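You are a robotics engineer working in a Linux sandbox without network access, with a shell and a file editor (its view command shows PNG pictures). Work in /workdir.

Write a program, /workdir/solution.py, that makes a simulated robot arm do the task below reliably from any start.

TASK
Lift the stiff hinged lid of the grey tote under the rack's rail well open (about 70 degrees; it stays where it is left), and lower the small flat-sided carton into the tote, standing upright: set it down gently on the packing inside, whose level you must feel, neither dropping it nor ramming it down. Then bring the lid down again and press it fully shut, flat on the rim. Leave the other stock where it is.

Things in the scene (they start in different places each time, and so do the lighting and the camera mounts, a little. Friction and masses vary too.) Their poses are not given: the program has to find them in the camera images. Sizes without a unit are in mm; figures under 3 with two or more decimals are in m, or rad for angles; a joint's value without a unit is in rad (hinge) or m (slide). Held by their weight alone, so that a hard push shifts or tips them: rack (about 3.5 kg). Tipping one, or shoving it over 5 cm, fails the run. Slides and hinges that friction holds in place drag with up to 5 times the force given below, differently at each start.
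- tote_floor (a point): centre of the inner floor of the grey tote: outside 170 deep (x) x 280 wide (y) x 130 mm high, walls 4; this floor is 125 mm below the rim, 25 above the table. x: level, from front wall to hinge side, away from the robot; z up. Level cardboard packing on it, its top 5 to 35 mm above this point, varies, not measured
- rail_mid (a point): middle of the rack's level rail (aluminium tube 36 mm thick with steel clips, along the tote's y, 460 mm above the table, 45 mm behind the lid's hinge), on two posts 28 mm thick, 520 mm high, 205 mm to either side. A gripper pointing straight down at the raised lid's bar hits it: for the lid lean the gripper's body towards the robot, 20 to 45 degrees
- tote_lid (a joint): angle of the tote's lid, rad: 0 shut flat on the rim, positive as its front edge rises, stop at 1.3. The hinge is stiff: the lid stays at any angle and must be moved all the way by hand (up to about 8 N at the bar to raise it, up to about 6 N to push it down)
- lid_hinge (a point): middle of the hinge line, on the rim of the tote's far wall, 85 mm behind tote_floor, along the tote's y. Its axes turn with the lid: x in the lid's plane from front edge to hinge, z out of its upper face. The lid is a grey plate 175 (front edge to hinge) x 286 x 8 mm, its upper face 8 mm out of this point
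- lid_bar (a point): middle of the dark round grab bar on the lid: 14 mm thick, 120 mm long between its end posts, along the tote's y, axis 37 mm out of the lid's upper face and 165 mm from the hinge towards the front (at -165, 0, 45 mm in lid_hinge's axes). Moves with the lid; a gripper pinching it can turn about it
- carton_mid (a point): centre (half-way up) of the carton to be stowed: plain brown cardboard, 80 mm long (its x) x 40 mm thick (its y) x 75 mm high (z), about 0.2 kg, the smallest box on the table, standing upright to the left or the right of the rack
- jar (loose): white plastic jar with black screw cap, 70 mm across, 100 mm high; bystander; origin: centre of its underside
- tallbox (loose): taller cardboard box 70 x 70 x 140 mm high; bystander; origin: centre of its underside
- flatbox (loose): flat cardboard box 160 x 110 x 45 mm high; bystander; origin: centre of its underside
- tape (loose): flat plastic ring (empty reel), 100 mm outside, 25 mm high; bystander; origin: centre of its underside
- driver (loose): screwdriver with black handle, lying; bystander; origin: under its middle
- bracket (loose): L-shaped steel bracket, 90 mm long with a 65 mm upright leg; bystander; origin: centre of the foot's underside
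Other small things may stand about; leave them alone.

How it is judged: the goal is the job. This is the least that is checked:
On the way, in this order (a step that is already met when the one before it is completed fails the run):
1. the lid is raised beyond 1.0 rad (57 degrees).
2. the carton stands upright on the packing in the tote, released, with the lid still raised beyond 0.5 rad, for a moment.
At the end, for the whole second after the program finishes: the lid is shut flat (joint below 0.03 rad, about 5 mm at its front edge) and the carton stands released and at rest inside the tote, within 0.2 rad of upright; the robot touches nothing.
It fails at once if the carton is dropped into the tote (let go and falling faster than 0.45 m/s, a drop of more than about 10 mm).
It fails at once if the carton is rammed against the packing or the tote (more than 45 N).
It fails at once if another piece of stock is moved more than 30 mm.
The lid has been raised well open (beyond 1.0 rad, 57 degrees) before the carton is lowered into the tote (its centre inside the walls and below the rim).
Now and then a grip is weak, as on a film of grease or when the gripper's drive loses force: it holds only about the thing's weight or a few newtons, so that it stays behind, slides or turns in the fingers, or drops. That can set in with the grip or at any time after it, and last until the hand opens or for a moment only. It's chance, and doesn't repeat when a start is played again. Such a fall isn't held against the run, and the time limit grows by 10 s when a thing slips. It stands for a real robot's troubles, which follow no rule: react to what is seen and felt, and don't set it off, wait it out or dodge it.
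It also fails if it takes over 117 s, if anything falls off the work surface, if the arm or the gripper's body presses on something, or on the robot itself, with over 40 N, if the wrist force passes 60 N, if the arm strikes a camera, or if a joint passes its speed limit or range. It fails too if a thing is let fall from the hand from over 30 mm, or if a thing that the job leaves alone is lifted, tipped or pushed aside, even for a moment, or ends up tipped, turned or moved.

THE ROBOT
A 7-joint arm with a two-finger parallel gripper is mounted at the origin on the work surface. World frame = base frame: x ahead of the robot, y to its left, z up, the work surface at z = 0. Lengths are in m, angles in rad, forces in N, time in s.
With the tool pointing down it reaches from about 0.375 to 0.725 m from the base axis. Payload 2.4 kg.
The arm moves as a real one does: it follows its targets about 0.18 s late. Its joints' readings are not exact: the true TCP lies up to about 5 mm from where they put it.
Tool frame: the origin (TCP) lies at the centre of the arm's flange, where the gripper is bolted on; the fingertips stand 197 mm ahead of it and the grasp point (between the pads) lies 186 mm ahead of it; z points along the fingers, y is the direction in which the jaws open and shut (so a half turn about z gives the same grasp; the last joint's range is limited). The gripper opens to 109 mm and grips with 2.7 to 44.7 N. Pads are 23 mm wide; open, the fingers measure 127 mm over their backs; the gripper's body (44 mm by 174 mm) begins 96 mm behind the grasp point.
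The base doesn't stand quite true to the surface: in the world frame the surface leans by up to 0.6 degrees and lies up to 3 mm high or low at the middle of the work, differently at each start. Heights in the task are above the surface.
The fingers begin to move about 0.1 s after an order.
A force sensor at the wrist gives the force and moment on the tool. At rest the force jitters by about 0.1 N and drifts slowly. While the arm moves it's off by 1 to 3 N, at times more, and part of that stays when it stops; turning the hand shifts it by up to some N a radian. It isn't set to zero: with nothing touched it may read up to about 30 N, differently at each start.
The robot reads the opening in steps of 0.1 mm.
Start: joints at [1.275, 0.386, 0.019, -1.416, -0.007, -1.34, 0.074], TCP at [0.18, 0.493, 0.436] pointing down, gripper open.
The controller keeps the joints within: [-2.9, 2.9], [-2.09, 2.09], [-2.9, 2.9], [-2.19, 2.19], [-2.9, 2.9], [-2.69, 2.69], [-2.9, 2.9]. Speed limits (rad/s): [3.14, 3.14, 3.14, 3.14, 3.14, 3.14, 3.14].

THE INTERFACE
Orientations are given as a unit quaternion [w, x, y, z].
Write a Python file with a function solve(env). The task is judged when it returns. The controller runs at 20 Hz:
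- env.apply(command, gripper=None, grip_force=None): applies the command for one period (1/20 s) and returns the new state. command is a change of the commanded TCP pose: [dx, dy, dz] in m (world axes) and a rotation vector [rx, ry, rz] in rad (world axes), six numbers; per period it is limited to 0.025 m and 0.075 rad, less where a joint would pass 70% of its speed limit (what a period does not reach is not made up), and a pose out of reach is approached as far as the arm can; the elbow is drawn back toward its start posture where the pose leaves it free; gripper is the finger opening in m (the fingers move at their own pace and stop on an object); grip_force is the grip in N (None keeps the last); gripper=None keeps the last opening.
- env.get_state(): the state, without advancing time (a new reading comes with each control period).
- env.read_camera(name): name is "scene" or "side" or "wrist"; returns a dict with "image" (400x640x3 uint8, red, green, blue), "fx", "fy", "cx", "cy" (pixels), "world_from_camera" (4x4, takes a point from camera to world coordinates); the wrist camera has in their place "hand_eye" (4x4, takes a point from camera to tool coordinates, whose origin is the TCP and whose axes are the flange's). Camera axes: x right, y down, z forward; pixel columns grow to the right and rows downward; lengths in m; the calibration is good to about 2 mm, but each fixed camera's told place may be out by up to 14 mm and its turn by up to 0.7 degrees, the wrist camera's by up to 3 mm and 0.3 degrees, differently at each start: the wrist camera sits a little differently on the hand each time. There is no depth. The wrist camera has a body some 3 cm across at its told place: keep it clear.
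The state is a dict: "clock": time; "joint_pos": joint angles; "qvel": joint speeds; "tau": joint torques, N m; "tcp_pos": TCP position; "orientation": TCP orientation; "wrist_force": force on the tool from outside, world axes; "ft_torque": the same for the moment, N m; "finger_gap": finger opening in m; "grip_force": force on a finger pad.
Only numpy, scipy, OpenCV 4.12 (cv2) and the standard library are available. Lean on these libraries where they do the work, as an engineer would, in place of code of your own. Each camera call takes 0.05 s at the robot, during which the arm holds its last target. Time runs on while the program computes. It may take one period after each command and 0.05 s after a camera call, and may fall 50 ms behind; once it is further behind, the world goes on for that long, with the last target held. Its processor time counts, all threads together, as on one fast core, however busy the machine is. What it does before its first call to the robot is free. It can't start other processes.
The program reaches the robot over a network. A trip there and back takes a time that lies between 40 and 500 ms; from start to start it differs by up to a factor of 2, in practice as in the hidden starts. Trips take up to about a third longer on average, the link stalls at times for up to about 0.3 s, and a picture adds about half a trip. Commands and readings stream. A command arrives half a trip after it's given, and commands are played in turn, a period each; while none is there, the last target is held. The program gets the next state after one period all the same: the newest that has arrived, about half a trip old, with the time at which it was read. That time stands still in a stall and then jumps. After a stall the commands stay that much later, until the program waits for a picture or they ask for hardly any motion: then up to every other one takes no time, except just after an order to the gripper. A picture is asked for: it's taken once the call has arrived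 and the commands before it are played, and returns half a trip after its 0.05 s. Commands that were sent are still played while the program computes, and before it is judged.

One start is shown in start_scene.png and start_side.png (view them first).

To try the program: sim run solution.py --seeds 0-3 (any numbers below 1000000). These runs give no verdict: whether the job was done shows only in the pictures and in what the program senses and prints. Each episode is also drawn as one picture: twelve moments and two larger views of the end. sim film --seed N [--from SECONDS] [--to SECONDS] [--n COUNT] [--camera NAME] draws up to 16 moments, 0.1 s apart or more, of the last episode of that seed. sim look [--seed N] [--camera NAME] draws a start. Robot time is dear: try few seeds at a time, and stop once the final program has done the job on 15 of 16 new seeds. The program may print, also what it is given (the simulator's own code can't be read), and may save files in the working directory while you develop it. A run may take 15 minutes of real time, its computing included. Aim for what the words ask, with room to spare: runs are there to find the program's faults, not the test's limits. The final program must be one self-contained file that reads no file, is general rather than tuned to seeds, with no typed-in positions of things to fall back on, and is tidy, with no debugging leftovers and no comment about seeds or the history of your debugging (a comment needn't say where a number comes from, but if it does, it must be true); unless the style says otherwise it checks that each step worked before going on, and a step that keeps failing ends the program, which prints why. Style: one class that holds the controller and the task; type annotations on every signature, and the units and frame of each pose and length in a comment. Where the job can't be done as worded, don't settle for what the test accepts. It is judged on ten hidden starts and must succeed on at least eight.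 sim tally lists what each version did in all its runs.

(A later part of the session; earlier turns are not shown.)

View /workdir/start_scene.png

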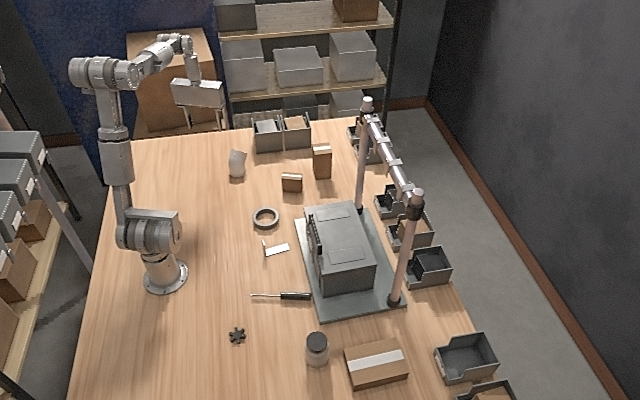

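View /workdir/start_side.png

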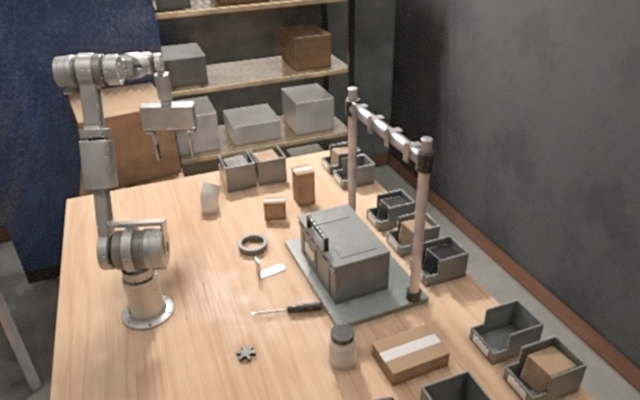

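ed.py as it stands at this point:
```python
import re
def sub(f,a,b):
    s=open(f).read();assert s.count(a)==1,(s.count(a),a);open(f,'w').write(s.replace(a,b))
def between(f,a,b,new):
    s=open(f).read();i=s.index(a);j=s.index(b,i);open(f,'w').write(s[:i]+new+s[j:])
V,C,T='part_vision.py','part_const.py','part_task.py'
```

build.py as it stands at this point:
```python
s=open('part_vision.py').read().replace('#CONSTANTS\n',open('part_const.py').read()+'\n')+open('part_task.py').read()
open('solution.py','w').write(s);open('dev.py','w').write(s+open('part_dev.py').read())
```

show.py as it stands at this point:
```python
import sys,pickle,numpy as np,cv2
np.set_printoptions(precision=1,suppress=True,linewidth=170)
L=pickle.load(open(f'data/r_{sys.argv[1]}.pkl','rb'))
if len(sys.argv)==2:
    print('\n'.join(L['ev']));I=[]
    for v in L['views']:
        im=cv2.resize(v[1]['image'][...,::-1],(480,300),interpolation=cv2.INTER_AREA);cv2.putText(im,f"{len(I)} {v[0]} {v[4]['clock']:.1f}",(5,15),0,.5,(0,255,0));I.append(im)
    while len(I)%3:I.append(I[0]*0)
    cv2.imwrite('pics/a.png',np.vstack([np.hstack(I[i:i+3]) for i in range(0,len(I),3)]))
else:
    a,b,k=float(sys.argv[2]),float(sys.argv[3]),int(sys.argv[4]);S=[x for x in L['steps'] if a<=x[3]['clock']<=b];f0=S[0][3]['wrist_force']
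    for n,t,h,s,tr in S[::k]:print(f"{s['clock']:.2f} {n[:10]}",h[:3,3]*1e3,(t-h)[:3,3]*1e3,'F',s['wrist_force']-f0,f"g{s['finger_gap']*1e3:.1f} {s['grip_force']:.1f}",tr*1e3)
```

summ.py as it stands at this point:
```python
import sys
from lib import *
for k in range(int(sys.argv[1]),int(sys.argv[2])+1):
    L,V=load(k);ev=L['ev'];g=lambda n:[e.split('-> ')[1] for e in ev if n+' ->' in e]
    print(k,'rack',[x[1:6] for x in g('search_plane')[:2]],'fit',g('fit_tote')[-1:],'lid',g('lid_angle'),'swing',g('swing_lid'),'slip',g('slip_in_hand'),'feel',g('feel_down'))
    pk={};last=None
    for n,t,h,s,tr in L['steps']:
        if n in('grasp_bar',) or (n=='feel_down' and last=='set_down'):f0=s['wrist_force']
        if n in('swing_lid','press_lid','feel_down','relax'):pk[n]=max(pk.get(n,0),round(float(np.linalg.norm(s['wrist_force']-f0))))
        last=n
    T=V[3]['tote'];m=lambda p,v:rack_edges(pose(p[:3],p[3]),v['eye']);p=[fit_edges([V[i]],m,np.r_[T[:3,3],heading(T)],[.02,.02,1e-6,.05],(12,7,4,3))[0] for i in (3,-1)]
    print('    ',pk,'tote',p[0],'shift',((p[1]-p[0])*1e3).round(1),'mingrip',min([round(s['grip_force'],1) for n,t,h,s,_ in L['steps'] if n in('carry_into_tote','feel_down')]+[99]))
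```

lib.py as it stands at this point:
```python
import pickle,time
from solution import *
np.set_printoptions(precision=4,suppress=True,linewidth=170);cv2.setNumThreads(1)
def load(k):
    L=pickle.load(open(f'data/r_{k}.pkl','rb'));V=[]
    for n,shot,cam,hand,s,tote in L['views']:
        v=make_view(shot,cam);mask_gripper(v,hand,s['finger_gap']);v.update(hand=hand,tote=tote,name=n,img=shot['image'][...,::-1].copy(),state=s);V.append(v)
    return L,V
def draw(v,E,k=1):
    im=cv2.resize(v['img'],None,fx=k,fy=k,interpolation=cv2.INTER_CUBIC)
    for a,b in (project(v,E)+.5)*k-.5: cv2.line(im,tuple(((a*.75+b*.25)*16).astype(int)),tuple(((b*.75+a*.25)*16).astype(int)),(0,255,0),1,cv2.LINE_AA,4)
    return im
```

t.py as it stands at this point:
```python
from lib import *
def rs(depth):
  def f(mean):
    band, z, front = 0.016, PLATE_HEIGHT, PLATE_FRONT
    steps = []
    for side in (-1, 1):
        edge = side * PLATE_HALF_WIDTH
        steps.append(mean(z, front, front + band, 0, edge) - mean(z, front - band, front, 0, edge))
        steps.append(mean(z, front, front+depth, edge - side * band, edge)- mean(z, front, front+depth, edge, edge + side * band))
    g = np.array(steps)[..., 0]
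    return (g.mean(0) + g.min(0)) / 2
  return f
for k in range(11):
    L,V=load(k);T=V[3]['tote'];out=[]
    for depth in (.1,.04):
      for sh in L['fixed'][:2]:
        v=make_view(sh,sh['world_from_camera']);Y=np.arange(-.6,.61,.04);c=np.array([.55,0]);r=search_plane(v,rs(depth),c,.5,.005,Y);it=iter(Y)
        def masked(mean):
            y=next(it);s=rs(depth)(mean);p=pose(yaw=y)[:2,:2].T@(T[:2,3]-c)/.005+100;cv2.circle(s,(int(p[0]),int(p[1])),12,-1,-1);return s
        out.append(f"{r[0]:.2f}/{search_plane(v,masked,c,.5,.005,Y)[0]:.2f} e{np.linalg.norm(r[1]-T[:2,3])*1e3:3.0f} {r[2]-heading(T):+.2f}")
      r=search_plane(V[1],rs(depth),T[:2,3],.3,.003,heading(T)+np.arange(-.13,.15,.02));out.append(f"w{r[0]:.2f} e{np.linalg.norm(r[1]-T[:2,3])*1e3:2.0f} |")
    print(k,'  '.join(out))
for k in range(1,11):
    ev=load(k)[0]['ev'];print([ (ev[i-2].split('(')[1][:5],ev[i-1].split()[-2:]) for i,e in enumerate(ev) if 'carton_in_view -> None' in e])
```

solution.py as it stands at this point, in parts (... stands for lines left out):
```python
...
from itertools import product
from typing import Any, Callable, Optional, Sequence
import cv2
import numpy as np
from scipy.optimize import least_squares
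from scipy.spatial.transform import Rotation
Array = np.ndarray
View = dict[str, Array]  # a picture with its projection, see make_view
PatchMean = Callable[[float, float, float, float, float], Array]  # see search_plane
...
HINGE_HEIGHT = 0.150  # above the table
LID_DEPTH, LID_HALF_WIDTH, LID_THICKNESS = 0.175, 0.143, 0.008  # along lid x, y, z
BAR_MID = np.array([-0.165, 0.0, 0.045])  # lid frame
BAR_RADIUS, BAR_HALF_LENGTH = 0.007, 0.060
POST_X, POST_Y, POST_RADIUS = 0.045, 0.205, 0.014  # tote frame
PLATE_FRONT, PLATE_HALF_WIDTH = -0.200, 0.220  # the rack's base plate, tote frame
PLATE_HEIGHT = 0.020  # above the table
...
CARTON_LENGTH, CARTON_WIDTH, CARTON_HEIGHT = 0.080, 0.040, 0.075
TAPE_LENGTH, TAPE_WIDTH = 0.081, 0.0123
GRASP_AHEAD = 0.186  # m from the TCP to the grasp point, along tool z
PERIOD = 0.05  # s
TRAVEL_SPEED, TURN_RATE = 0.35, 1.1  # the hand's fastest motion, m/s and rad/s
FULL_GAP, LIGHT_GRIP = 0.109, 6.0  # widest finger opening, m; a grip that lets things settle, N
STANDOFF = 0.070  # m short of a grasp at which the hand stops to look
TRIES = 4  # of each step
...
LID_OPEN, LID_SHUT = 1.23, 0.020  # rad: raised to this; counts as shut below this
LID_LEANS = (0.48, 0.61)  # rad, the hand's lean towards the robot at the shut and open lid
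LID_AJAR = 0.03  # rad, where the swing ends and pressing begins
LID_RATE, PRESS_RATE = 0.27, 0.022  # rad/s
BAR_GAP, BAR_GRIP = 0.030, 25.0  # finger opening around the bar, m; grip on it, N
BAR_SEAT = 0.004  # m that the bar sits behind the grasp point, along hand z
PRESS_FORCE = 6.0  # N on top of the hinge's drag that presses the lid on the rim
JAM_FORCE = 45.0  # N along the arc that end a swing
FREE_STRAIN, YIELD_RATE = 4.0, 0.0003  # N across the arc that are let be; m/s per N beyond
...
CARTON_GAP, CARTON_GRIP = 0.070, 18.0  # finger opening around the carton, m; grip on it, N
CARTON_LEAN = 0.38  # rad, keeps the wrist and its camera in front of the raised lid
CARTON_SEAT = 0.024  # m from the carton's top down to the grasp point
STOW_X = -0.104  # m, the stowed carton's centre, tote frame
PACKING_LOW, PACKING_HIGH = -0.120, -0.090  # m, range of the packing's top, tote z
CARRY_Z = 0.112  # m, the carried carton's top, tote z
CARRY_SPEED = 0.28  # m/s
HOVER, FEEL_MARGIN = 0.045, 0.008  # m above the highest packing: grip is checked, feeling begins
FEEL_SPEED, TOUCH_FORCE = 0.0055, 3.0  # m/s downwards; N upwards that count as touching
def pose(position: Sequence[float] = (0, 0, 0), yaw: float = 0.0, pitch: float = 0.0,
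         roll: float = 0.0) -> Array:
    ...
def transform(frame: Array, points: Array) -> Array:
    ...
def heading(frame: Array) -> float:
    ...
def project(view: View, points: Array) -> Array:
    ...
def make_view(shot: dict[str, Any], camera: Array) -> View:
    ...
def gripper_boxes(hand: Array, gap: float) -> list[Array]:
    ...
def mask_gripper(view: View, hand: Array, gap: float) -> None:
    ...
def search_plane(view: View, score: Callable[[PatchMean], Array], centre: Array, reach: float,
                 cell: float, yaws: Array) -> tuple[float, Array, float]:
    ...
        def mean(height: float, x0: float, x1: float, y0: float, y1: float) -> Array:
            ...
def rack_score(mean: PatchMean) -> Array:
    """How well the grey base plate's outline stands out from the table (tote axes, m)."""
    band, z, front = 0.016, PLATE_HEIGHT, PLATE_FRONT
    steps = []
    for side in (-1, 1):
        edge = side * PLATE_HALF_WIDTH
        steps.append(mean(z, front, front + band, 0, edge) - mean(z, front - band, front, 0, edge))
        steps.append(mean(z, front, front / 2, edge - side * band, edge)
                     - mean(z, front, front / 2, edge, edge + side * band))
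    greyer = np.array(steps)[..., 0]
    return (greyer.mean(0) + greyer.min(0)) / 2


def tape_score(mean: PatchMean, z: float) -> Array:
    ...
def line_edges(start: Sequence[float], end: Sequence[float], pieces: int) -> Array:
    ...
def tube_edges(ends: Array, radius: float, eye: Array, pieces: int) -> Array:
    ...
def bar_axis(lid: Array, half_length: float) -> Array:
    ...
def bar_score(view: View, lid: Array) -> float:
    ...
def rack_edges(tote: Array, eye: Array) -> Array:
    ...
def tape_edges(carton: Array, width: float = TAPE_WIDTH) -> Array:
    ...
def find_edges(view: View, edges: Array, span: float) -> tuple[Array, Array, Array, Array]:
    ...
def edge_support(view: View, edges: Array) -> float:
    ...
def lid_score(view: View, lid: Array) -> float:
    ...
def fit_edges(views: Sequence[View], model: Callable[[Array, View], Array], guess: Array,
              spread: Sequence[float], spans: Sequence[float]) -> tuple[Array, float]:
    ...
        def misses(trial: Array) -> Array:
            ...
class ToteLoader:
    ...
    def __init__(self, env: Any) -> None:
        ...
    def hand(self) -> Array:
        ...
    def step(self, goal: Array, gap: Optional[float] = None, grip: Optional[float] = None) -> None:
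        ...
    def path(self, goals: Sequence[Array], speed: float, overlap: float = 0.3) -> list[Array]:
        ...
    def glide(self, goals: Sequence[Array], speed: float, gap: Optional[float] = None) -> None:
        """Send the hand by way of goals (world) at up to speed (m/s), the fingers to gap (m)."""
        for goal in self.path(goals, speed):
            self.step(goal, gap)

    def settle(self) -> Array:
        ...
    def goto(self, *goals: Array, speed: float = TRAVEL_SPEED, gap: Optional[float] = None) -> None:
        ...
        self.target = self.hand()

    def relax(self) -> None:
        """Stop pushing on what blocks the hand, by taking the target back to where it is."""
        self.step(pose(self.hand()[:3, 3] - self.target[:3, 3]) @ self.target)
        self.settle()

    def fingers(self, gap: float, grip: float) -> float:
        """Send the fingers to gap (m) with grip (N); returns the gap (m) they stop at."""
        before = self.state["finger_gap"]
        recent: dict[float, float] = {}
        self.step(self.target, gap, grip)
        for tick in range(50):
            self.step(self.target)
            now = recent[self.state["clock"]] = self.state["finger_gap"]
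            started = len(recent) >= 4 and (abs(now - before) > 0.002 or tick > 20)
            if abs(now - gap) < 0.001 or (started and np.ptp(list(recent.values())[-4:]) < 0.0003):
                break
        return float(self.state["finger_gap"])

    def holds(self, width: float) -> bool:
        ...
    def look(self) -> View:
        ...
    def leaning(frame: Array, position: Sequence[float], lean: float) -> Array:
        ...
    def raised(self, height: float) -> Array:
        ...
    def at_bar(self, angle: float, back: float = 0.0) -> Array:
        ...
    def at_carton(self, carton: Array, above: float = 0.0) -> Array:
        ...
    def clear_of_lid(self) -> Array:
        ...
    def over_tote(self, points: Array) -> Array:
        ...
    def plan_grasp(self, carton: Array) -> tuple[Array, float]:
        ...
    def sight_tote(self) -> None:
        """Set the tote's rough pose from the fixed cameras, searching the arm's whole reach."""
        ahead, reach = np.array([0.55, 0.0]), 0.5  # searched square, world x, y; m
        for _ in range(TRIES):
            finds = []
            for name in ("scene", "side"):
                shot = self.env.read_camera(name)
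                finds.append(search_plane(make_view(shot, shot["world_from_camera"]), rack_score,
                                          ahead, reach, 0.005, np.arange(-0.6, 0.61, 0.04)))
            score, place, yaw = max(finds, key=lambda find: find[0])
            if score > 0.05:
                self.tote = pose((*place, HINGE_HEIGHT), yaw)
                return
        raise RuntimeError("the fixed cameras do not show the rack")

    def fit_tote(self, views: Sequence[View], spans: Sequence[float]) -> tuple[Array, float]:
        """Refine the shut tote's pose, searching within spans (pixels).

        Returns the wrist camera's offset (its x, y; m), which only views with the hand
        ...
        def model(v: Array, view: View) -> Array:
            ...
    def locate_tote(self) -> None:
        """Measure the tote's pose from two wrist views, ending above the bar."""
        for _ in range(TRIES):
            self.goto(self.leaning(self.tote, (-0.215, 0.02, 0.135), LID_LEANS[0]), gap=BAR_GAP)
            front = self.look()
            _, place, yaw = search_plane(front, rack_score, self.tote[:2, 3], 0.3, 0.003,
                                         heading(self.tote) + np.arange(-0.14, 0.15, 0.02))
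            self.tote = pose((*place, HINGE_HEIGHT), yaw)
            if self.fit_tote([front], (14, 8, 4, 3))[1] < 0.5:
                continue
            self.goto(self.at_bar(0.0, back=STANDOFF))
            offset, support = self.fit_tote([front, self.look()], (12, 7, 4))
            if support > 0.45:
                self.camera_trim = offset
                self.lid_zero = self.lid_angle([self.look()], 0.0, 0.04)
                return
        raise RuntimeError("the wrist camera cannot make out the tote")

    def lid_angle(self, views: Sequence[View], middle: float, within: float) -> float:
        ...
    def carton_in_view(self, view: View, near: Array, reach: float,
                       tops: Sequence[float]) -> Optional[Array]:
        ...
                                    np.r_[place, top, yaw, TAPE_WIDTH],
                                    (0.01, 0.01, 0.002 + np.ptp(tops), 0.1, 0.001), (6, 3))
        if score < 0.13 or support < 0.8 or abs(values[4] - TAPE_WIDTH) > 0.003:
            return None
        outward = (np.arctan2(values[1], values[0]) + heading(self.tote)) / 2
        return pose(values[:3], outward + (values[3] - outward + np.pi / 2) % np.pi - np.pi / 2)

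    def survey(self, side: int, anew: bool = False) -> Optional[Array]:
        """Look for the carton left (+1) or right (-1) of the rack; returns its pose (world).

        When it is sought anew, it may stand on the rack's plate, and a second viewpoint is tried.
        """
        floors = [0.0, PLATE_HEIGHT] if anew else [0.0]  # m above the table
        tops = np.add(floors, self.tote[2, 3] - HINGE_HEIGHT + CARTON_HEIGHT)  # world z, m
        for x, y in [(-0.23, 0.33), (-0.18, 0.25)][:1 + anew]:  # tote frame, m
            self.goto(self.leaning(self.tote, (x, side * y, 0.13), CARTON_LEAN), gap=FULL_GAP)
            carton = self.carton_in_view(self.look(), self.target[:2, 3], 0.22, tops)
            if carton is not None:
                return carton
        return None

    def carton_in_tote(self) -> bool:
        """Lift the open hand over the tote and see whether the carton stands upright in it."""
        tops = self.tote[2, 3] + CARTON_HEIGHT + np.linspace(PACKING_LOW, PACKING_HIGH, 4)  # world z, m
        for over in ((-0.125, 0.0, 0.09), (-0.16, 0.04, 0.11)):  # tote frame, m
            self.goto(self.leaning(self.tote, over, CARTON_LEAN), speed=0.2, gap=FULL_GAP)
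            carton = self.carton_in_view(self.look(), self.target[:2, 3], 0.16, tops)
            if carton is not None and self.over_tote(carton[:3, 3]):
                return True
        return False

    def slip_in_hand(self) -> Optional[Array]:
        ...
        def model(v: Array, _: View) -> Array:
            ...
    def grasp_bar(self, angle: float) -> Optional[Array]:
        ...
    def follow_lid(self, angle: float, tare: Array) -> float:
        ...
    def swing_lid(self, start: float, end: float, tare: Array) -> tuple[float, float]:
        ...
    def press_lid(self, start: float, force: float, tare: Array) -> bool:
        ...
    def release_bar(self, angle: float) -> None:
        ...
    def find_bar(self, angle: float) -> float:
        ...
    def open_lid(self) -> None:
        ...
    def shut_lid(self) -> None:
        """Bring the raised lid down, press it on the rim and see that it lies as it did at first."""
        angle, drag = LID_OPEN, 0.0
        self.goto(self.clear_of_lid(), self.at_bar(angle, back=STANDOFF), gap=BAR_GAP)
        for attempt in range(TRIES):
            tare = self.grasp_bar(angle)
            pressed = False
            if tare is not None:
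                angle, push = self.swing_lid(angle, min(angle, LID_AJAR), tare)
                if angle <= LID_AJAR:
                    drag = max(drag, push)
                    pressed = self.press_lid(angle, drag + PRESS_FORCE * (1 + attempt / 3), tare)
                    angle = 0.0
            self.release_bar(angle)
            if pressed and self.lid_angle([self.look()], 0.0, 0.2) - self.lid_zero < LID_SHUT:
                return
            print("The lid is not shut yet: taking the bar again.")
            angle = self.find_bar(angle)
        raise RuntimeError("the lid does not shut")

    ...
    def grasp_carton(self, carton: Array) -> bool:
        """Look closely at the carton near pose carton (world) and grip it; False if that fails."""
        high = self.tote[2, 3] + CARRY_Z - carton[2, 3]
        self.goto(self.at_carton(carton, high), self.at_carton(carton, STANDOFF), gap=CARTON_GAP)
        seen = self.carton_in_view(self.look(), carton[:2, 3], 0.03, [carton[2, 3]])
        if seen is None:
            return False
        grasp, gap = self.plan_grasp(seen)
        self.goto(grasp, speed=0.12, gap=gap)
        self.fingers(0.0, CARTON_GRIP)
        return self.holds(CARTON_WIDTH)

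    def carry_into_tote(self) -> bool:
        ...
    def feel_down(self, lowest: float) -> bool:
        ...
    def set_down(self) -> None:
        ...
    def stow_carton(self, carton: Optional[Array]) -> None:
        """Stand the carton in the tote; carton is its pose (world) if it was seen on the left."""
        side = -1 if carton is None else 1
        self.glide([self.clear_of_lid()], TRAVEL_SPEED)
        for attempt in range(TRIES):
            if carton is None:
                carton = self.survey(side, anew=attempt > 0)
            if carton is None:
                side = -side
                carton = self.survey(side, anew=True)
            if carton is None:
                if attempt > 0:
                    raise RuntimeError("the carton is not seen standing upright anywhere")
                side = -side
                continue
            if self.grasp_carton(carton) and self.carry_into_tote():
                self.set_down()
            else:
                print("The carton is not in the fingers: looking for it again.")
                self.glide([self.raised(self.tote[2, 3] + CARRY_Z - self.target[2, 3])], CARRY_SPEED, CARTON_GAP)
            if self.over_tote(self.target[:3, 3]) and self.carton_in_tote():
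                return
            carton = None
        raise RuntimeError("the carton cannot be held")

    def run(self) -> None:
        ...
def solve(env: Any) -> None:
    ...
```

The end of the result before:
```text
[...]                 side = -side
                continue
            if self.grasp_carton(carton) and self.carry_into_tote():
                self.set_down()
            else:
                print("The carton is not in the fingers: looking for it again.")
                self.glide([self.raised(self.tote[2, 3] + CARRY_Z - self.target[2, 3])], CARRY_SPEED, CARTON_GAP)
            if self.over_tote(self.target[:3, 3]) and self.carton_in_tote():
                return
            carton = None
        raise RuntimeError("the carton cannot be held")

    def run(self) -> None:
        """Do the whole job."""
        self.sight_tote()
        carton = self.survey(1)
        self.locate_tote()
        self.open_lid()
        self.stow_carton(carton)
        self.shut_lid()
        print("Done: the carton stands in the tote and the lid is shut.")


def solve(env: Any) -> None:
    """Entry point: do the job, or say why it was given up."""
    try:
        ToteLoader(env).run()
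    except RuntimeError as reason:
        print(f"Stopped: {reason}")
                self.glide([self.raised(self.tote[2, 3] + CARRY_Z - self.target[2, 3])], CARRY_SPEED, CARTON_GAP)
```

```bash
cd /workdir; cat > e5.py <<'E'
from ed import *
sub(V,'''    band, z, front = 0.016, PLATE_HEIGHT, PLATE_FRONT
''','''    band, z, front = 0.016, PLATE_HEIGHT, PLATE_FRONT
    back = front + 0.04  # further back the tote may hide the plate's sides
''')
s=open(V).read().replace('front, front / 2,','front, back,');open(V,'w').write(s)
s=open(T).read().replace('anew: bool','thorough: bool').replace('if anew','if thorough').replace('1 + anew','1 + thorough').replace("When it is sought anew, it may stand on the rack's plate, and a second viewpoint is tried.","A thorough search also covers the rack's plate and tries a second viewpoint.");open(T,'w').write(s)
sub(T,'    def carton_in_tote','''    def find_carton(self, likely_side: int) -> tuple[int, Array]:
        """Search both sides of the rack; returns the carton's side and its pose (world)."""
        for side in (likely_side, -likely_side, likely_side):
            carton = self.survey(side, thorough=True)
            if carton is not None:
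                return side, carton
        raise RuntimeError("the carton is not seen standing upright anywhere")

    def carton_in_tote''')
between(T,'        for attempt in range(TRIES):\n            if carton is None','    def run','''        for _ in range(TRIES):
            if carton is None:
                side, carton = self.find_carton(side)
            if self.grasp_carton(carton) and self.carry_into_tote():
                self.set_down()
            else:
                where = "over" if self.over_tote(self.target[:3, 3]) else "beside"
                print(f"The carton is missed or has slipped out {where} the tote: looking for it.")
                climb = self.tote[2, 3] + CARRY_Z - self.target[2, 3]  # m
                self.glide([self.raised(climb)], CARRY_SPEED, CARTON_GAP)
            if self.over_tote(self.target[:3, 3]) and self.carton_in_tote():
                return
            carton = None
        raise RuntimeError("the carton cannot be held")

''')
sub(T,'''grip: float) -> float:
        """Send the fingers to gap (m) with grip (N); returns the gap (m) they stop at."""''','''grip: float) -> None:
        """Send the fingers to gap (m) with grip (N) and wait until they stop."""''')
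sub(T,'''        return float(self.state["finger_gap"])
''','')
sub(T,'CARRY_Z - carton[2, 3]\n','CARRY_Z - carton[2, 3]  # m above the grasp\n')
sub(T,'''        """Send the hand by way''','''        """Send the hand by way''')
E
python3 e5.py; python3 build.py; cp dev.py devf.py; cat >> devf.py <<'E'
_pg=ToteLoader.plan_grasp
ToteLoader.plan_grasp=lambda s,c:(s.leaning(c,(0,0,-.012),CARTON_LEAN-.25),CARTON_GAP)
E
sim run devf.py --seeds 11; python3 show.py 11 | grep -A22 carry_into; python3 summ.py 11 11
```

```text
seed 11: ran (62.86 s, 1.38 s of it while the program computed)
  peaks (forces smoothed over 0.04 s; joint_speed as a share of its limit): {'wrist_N': 21.13, 'joint_speed': 0.54}
  printed:
    The carton has turned in the fingers: letting it pivot flat on the packing.
    Done: the carton stands in the tote and the lid is shut.
    log 11
seed 11 drawn, picture: /workdir/pics/film_15_11.png
1 run
 31.23     carry_into_tote -> True
 31.58         fit_edges -> ([ 0.0012 -0.0134 -0.2323  0.0065  0.0003  0.0123], 1.0000)
 31.58       slip_in_hand -> [ 0.0012 -0.0134 -0.2323]
 41.53       feel_down -> True
 43.78       relax -> None
 44.43       fingers -> None
 44.43     set_down -> None
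 46.59         search_plane -> (0.2419, [0.5727 0.0502], 0.0800)
 46.59         search_plane -> (0.2439, [0.5667 0.0497], 0.0800)
 46.59         search_plane -> (0.2092, [0.5647 0.0495], 0.0800)
 46.59         search_plane -> (0.1906, [0.5688 0.0479], 0.0800)
 46.59         fit_edges -> ([0.5679 0.0504 0.0987 0.049  0.0123], 1.0000)
 46.59       carton_in_view -> P[0.5679 0.0504 0.0987][0.049 0.    0.   ]
 46.59     carton_in_tote -> True
 46.59   stow_carton -> None
 52.34       fingers -> None
 52.39     grasp_bar -> [-11.5799   5.644   -7.7048]
 57.29     swing_lid -> (0.0300, 6.2703)
 58.64     press_lid -> True
 59.09       relax -> None
 59.64       fingers -> None
 60.99     release_bar -> None
 61.34     lid_angle -> 0.0052
11 rack ['0.221', '0.152'] fit ['([-0.0066  0.0015], 0.7175)'] lid ['0.0063', '0.0052'] swing ['(1.2300, -8.8921)', '(0.0300, 6.2703)'] slip ['[ 0.0012 -0.0134 -0.2323]'] feel ['True']
     {'swing_lid': 29, 'relax': 18, 'feel_down': 6, 'press_lid': 16} tote [0.6581 0.0551 0.1425 0.0827] shift [-0.1  1.1 -0.  -2.8] mingrip 17.4
```

```bash
cd /workdir; cat > t.py <<'E'
from lib import *
R=[]
for k in (11,5):
    L,V=load(k);R.append(np.hstack([draw(V[i],rack_edges(V[2]['tote'],V[i]['eye'])) for i in (1,2)]))
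    print([e for e in L['ev'] if 'fit_edges' in e][1:3])
cv2.imwrite('pics/b.png',np.vstack(R))
for k in range(1,12):
    L,V=load(k);o=ToteLoader.__new__(ToteLoader);r=[]
    for sp in ((12,7,4),(8,5,3),(7,7,4,3)):
        o.tote=V[2]['tote'];a,s=o.fit_tote(V[1:3],sp);r.append(f"{(a*1e3).round(1)} {s:.2f} z{o.tote[2,3]:.4f}")
    ev=L['ev'];lat=[float(ev[i-1].split('[')[1].split()[3]) for i,e in enumerate(ev) if 'slip_in_hand' in e];used=float([e for e in ev if 'fit_tote' in e][-1].split('[')[1].split()[0]) if k>3 else 0
    print(k,r,'x offset by carton in hand',[round((l+used)*1e3,1) for l in lat])
E
python3 t.py; python3 show.py 11 10 20 5;python3 show.py 11 51 58 6
```

View /workdir/pics/b.png

```text
['  6.38       fit_edges -> ([ 0.661   0.0473  0.1396  0.0687  0.     -0.    ], 0.8949)', '  9.86       fit_edges -> ([ 0.6577  0.0551  0.1425  0.0694 -0.0066  0.0015], 0.7175)']
['  7.10       fit_edges -> ([ 0.6732 -0.0028  0.145   0.0897 -0.     -0.    ], 0.8564)', ' 10.72       fit_edges -> ([ 0.6728 -0.0012  0.1462  0.0889 -0.0016 -0.0002], 0.7384)']
1 ['[ 1.4 -2.5] 0.84 z0.1445', '[ 1.4 -2.5] 0.85 z0.1443', '[ 1.4 -2.5] 0.85 z0.1443'] x offset by carton in hand [1.1]
2 ['[-0.5 -0.9] 0.75 z0.1451', '[-0.9 -0.7] 0.74 z0.1448', '[-1.  -0.7] 0.76 z0.1446'] x offset by carton in hand [-1.4]
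3 ['[-2.2 -2.9] 0.72 z0.1455', '[-2.5 -3.2] 0.72 z0.1452', '[-2.4 -3.2] 0.72 z0.1452'] x offset by carton in hand [-1.5]
4 ['[-2.1 -0.9] 0.67 z0.1484', '[-2.2 -0.9] 0.67 z0.1482', '[-2.2 -1. ] 0.67 z0.1482'] x offset by carton in hand [-1.8]
5 ['[-1.6 -0.2] 0.73 z0.1462', '[-1.7 -0.3] 0.75 z0.1458', '[-1.7 -0.2] 0.76 z0.1460'] x offset by carton in hand [-0.8]
6 ['[-0.9 -1.8] 0.82 z0.1474', '[-1.1 -1.6] 0.79 z0.1475', '[-1.2 -1.6] 0.78 z0.1475'] x offset by carton in hand [-0.3]
7 ['[-1.8  2. ] 0.76 z0.1442', '[-1.8  1.9] 0.77 z0.1440', '[-1.9  2. ] 0.78 z0.1440'] x offset by carton in hand [-2.1]
8 ['[-0.4 -0.8] 0.76 z0.1463', '[-0.5 -1. ] 0.78 z0.1460', '[-0.5 -0.9] 0.76 z0.1462'] x offset by carton in hand [0.1]
9 ['[-2.9  0.6] 0.83 z0.1444', '[-3.3  0.8] 0.81 z0.1439', '[-3.1  0.6] 0.80 z0.1440'] x offset by carton in hand [-2.0]
10 ['[ 0.6 -2.1] 0.71 z0.1446', '[ 0.3 -2. ] 0.71 z0.1440', '[ 0.2 -2. ] 0.70 z0.1439'] x offset by carton in hand []
11 ['[-6.6  1.5] 0.72 z0.1425', '[-2.5 -2.8] 0.73 z0.1432', '[-2.8 -2.6] 0.72 z0.1427'] x offset by carton in hand [-0.1]
10.38 grasp_bar [466.   34.  243.2] [ 0.2 -0.2 -0.6] F [0. 0. 0.] g30.0 0.0 [0. 0. 0.]
10.62 grasp_bar [466.   34.  243.2] [  5.5   1.7 -11.5] F [ 0.1 -0.2  0.1] g30.0 0.0 [0. 0. 0.]
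10.88 grasp_bar [468.5  34.7 239.3] [ 13.2   4.5 -28.3] F [-0.3 -0.2  0.1] g30.0 0.0 [0. 0. 0.]
11.12 grasp_bar [476.5  37.7 222.2] [ 14.8   4.8 -30.6] F [-0.3 -0.3 -0.5] g30.0 0.0 [0. 0. 0.]
11.38 grasp_bar [486.6  41.2 201.2] [  8.4   2.6 -17.3] F [-0.2 -0.1  0.2] g30.0 0.0 [0. 0. 0.]
11.62 grasp_bar [493.3  43.5 187.2] [ 1.6  0.3 -3.3] F [ 0.2 -0.1 -0.4] g30.0 0.0 [0. 0. 0.]
11.88 grasp_bar [494.9  43.9 184.5] [ 0.1 -0.1 -0.5] F [ 0.2 -0.4 -0. ] g30.0 0.0 [0. 0. 0.]
12.12 fingers [494.9  44.  184.3] [-0.  -0.1  0.1] F [ 0.2 -0.3 -0. ] g30.0 0.0 [0. 0. 0.]
12.38 fingers [498.   44.3 185.9] [-3.  -0.3 -1.5] F [ 7.9 -0.4 -0.3] g15.2 2.9 [0. 0. 0.]
12.63 grasp_bar [498.6  44.3 186.3] [-3.6 -0.4 -1.9] F [ 7.7 -0.1 -0.1] g13.8 6.0 [0. 0. 0.]
12.88 swing_lid [498.6  44.3 186.3] [-2.4 -0.5  0.9] F [ 7.8 -0.2 -0.6] g13.4 25.0 [ 0.3  0.  -0.1]
13.12 swing_lid [498.6  44.3 186.4] [ 0.2 -0.3  8.1] F [10.6 -0.2 -6.9] g13.4 25.0 [ 0.5  0.  -0.1]
13.38 swing_lid [499.1  44.4 188.5] [ 4.4 -0.  16.1] F [ 13.2  -0.3 -12.6] g13.4 25.0 [ 1.3  0.1 -0.4]
13.62 swing_lid [500.9  44.6 194.8] [ 8.2  0.2 20. ] F [ 10.2  -0.2 -12.7] g13.4 25.0 [ 2.2  0.2 -0.6]
13.88 swing_lid [503.7  44.9 203.2] [11.6  0.4 21.5] F [  9.    0.4 -12.9] g13.4 25.0 [ 2.9  0.2 -0.9]
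14.12 swing_lid [507.1  45.2 211.8] [14.8  0.5 22.5] F [  1.1   0.3 -10.1] g13.4 25.0 [ 3.3  0.2 -1.1]
14.38 swing_lid [512.9  45.7 224.2] [15.9  0.4 19.4] F [-9.4 -1.1 -6. ] g13.4 25.0 [ 3.3  0.2 -1.1]
14.62 swing_lid [517.8  46.1 233.2] [18.2  0.5 19.4] F [-14.4  -1.   -1.5] g13.4 25.0 [ 3.1  0.2 -0.9]
14.87 swing_lid [523.3  46.6 241.8] [20.2  0.6 19.6] F [-21.1   0.1   3.2] g13.4 25.0 [ 2.5  0.2 -0.5]
15.12 swing_lid [532.4  47.3 252.6] [18.8  0.4 17.2] F [-18.9  -1.    4.3] g13.4 25.0 [1.6 0.1 0.2]
15.38 swing_lid [541.5  48.  262.6] [18.2  0.3 14.9] F [-14.4  -0.7   0.9] g13.4 25.0 [1.1 0.1 0.7]
15.62 swing_lid [550.6  48.8 272. ] [18.6  0.2 12.2] F [-9.6 -0.6 -1.6] g13.4 25.0 [1.  0.1 0.8]
15.88 swing_lid [559.8  49.5 280.1] [19.2  0.2 10.1] F [-12.2  -1.7   0.9] g13.4 25.0 [0.9 0.1 0.9]
16.12 swing_lid [570.   50.3 286.9] [19.2  0.1  8.6] F [-10.3  -0.9  -0. ] g13.4 25.0 [0.8 0.1 1.1]
16.38 swing_lid [580.4  51.1 293.1] [19.4  0.   7. ] F [-10.   -0.5   0.7] g13.4 25.0 [0.7 0.1 1.2]
16.62 swing_lid [591.   51.9 298.2] [19.7 -0.1  5.7] F [-10.   -0.6   0.3] g13.4 25.0 [0.7 0.  1.2]
16.88 swing_lid [601.9  52.7 302.7] [19.9 -0.1  4.3] F [-9.1 -0.4  0.1] g13.4 25.0 [0.7 0.  1.3]
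17.12 swing_lid [613.1  53.5 306.2] [20.1 -0.2  3. ] F [-8.3 -1.3 -1.9] g13.4 25.0 [0.7 0.  1.3]
17.38 swing_lid [624.   54.4 308.8] [18.8 -0.3  1.7] F [-8.9 -0.8 -1. ] g13.4 25.0 [0.7 0.  1.3]
17.62 swing_lid [634.8  55.2 310.6] [13.1 -0.7  0.4] F [-7.8 -0.8 -0.6] g13.4 25.0 [0.7 0.  1.3]
17.88 open_lid [642.5  55.7 311.6] [ 5.4 -1.3 -0.6] F [-8.2 -1.1 -0.5] g13.4 25.0 [0.7 0.  1.3]
18.12 open_lid [644.8  55.9 311.9] [ 3.2 -1.5 -0.9] F [-8.4 -0.6 -1. ] g13.4 25.0 [0.7 0.  1.3]
18.38 relax [645.3  55.9 311.9] [-0.3 -0.  -0. ] F [-8.5 -0.8  0.2] g13.4 25.0 [0.7 0.  1.3]
18.62 relax [645.6  56.  312. ] [-0.6 -0.  -0.1] F [-4.9 -0.8 -3.7] g13.4 25.0 [0.7 0.  1.3]
18.88 fingers [645.6  56.  312. ] [-0.6 -0.  -0.1] F [-2.7 -0.5 -4.2] g13.4 25.0 [0.7 0.  1.3]
19.12 fingers [647.   56.  314.2] [-2.  -0.  -2.3] F [-0.5 -0.5 -0.2] g26.9 0.0 [0.7 0.  1.3]
19.38 release_ba [646.1  55.5 313.2] [-5.  -0.1  4.7] F [-0.7 -0.2 -0.7] g30.0 0.0 [0.7 0.  1.3]
19.62 release_ba [644.3  55.8 313.2] [-21.6  -2.4  32.6] F [-0.3 -0.5 -0.8] g30.0 0.0 [0.7 0.  1.3]
19.88 release_ba [631.4  53.1 329.5] [-22.8  -1.4  37.9] F [-1.  -0.7 -1.5] g30.0 0.0 [0.7 0.  1.3]
51.04 grasp_bar [634.8  53.8 330.6] [ 12.9   0.6 -19.3] F [0. 0. 0.] g30.0 0.0 [0.7 0.  1.3]
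51.34 grasp_bar [646.   54.9 314. ] [ 2.  -0.4 -3. ] F [-0.9  0.2  0.9] g30.0 0.0 [0.7 0.  1.3]
51.64 grasp_bar [648.   55.  311.1] [ 0.  -0.6 -0.1] F [-1.1  0.1  1.1] g30.0 0.0 [0.7 0.  1.3]
51.94 fingers [647.8  55.  310.5] [0.2 0.  0.5] F [-1.2  0.1  0.9] g30.0 0.0 [0.7 0.  1.3]
52.24 fingers [647.1  54.9 309.8] [0.8 0.1 1.2] F [-2.9 -0.   1.2] g13.8 6.0 [0.7 0.  1.3]
52.54 swing_lid [647.1  54.9 309.8] [-0.6 -0.6  1.1] F [-4.3 -0.1  0.3] g13.8 6.0 [0.7 0.  1.3]
52.84 swing_lid [647.1  54.9 309.8] [-8.4 -1.1  0.2] F [-3.2  0.  -2.3] g13.4 25.0 [0.7 0.  1.3]
53.14 swing_lid [644.3  54.7 309.6] [-18.3  -1.8  -1.9] F [ 6.9  0.3 -8.2] g13.4 25.0 [0.7 0.  1.1]
53.43 swing_lid [633.6  53.9 308.4] [-21.   -2.   -4.5] F [ 6.5  0.1 -7.7] g13.4 25.0 [0.7 0.1 0.7]
53.74 swing_lid [620.5  53.  306. ] [-21.   -1.9  -7. ] F [ 7.3  0.  -5.6] g13.4 25.0 [0.8 0.1 0.2]
54.04 swing_lid [608.7  52.1 302.9] [-21.8  -1.9  -9.8] F [ 7.9  0.3 -5.3] g13.4 25.0 [ 0.9  0.1 -0.2]
54.34 swing_lid [596.8  51.2 298.8] [-22.1  -1.9 -12.5] F [ 7.5  0.3 -2.4] g13.4 25.0 [ 1.   0.1 -0.4]
54.64 swing_lid [585.4  50.4 294. ] [-22.3  -1.8 -15.2] F [ 7.  -0.4  1.1] g13.4 25.0 [ 1.   0.1 -0.5]
54.94 swing_lid [574.4  49.5 288.4] [-22.3  -1.8 -18. ] F [ 4.4 -0.3  4.3] g13.4 25.0 [ 1.   0.1 -0.5]
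55.24 swing_lid [561.7  48.6 279.7] [-20.   -1.5 -18.6] F [3.1 0.3 6.7] g13.4 25.0 [ 1.   0.1 -0.5]
55.54 swing_lid [551.   47.7 270.3] [-18.9  -1.4 -19.2] F [ 1.9 -0.2  7.8] g13.4 25.0 [ 1.   0.1 -0.5]
55.84 swing_lid [541.1  47.  260. ] [-17.7  -1.2 -19.8] F [1.8 0.2 7.6] g13.4 25.0 [ 1.   0.1 -0.5]
56.13 swing_lid [532.4  46.3 249.4] [-16.7  -1.  -20.7] F [ 2.  -0.3  7. ] g13.4 25.0 [ 1.   0.1 -0.5]
56.44 swing_lid [522.8  45.5 236.8] [-14.   -0.7 -20.1] F [ 5.9 -0.   4.1] g13.4 25.0 [ 1.   0.1 -0.5]
56.74 swing_lid [514.2  44.8 223.9] [-11.2  -0.4 -19.8] F [4.5 0.2 6.3] g13.4 25.0 [ 1.   0.1 -0.5]
57.04 swing_lid [506.3  44.2 209.4] [ -7.5  -0.1 -16.3] F [ 5.  -1.3  4.9] g13.4 25.0 [ 1.   0.1 -0.5]
57.34 press_lid [501.   43.7 196.7] [-3.7  0.3 -8.5] F [ 5.3 -1.3  5.6] g13.4 25.0 [ 1.   0.1 -0.5]
57.64 press_lid [498.7  43.5 190. ] [-1.6  0.5 -2.8] F [ 4.7 -0.5  5.4] g13.4 25.0 [ 1.   0.1 -0.5]
57.94 press_lid [498.1  43.4 188.3] [-1.4  0.5 -2.2] F [ 4.9 -0.7  5.5] g13.4 25.0 [ 1.   0.1 -0.5]
```

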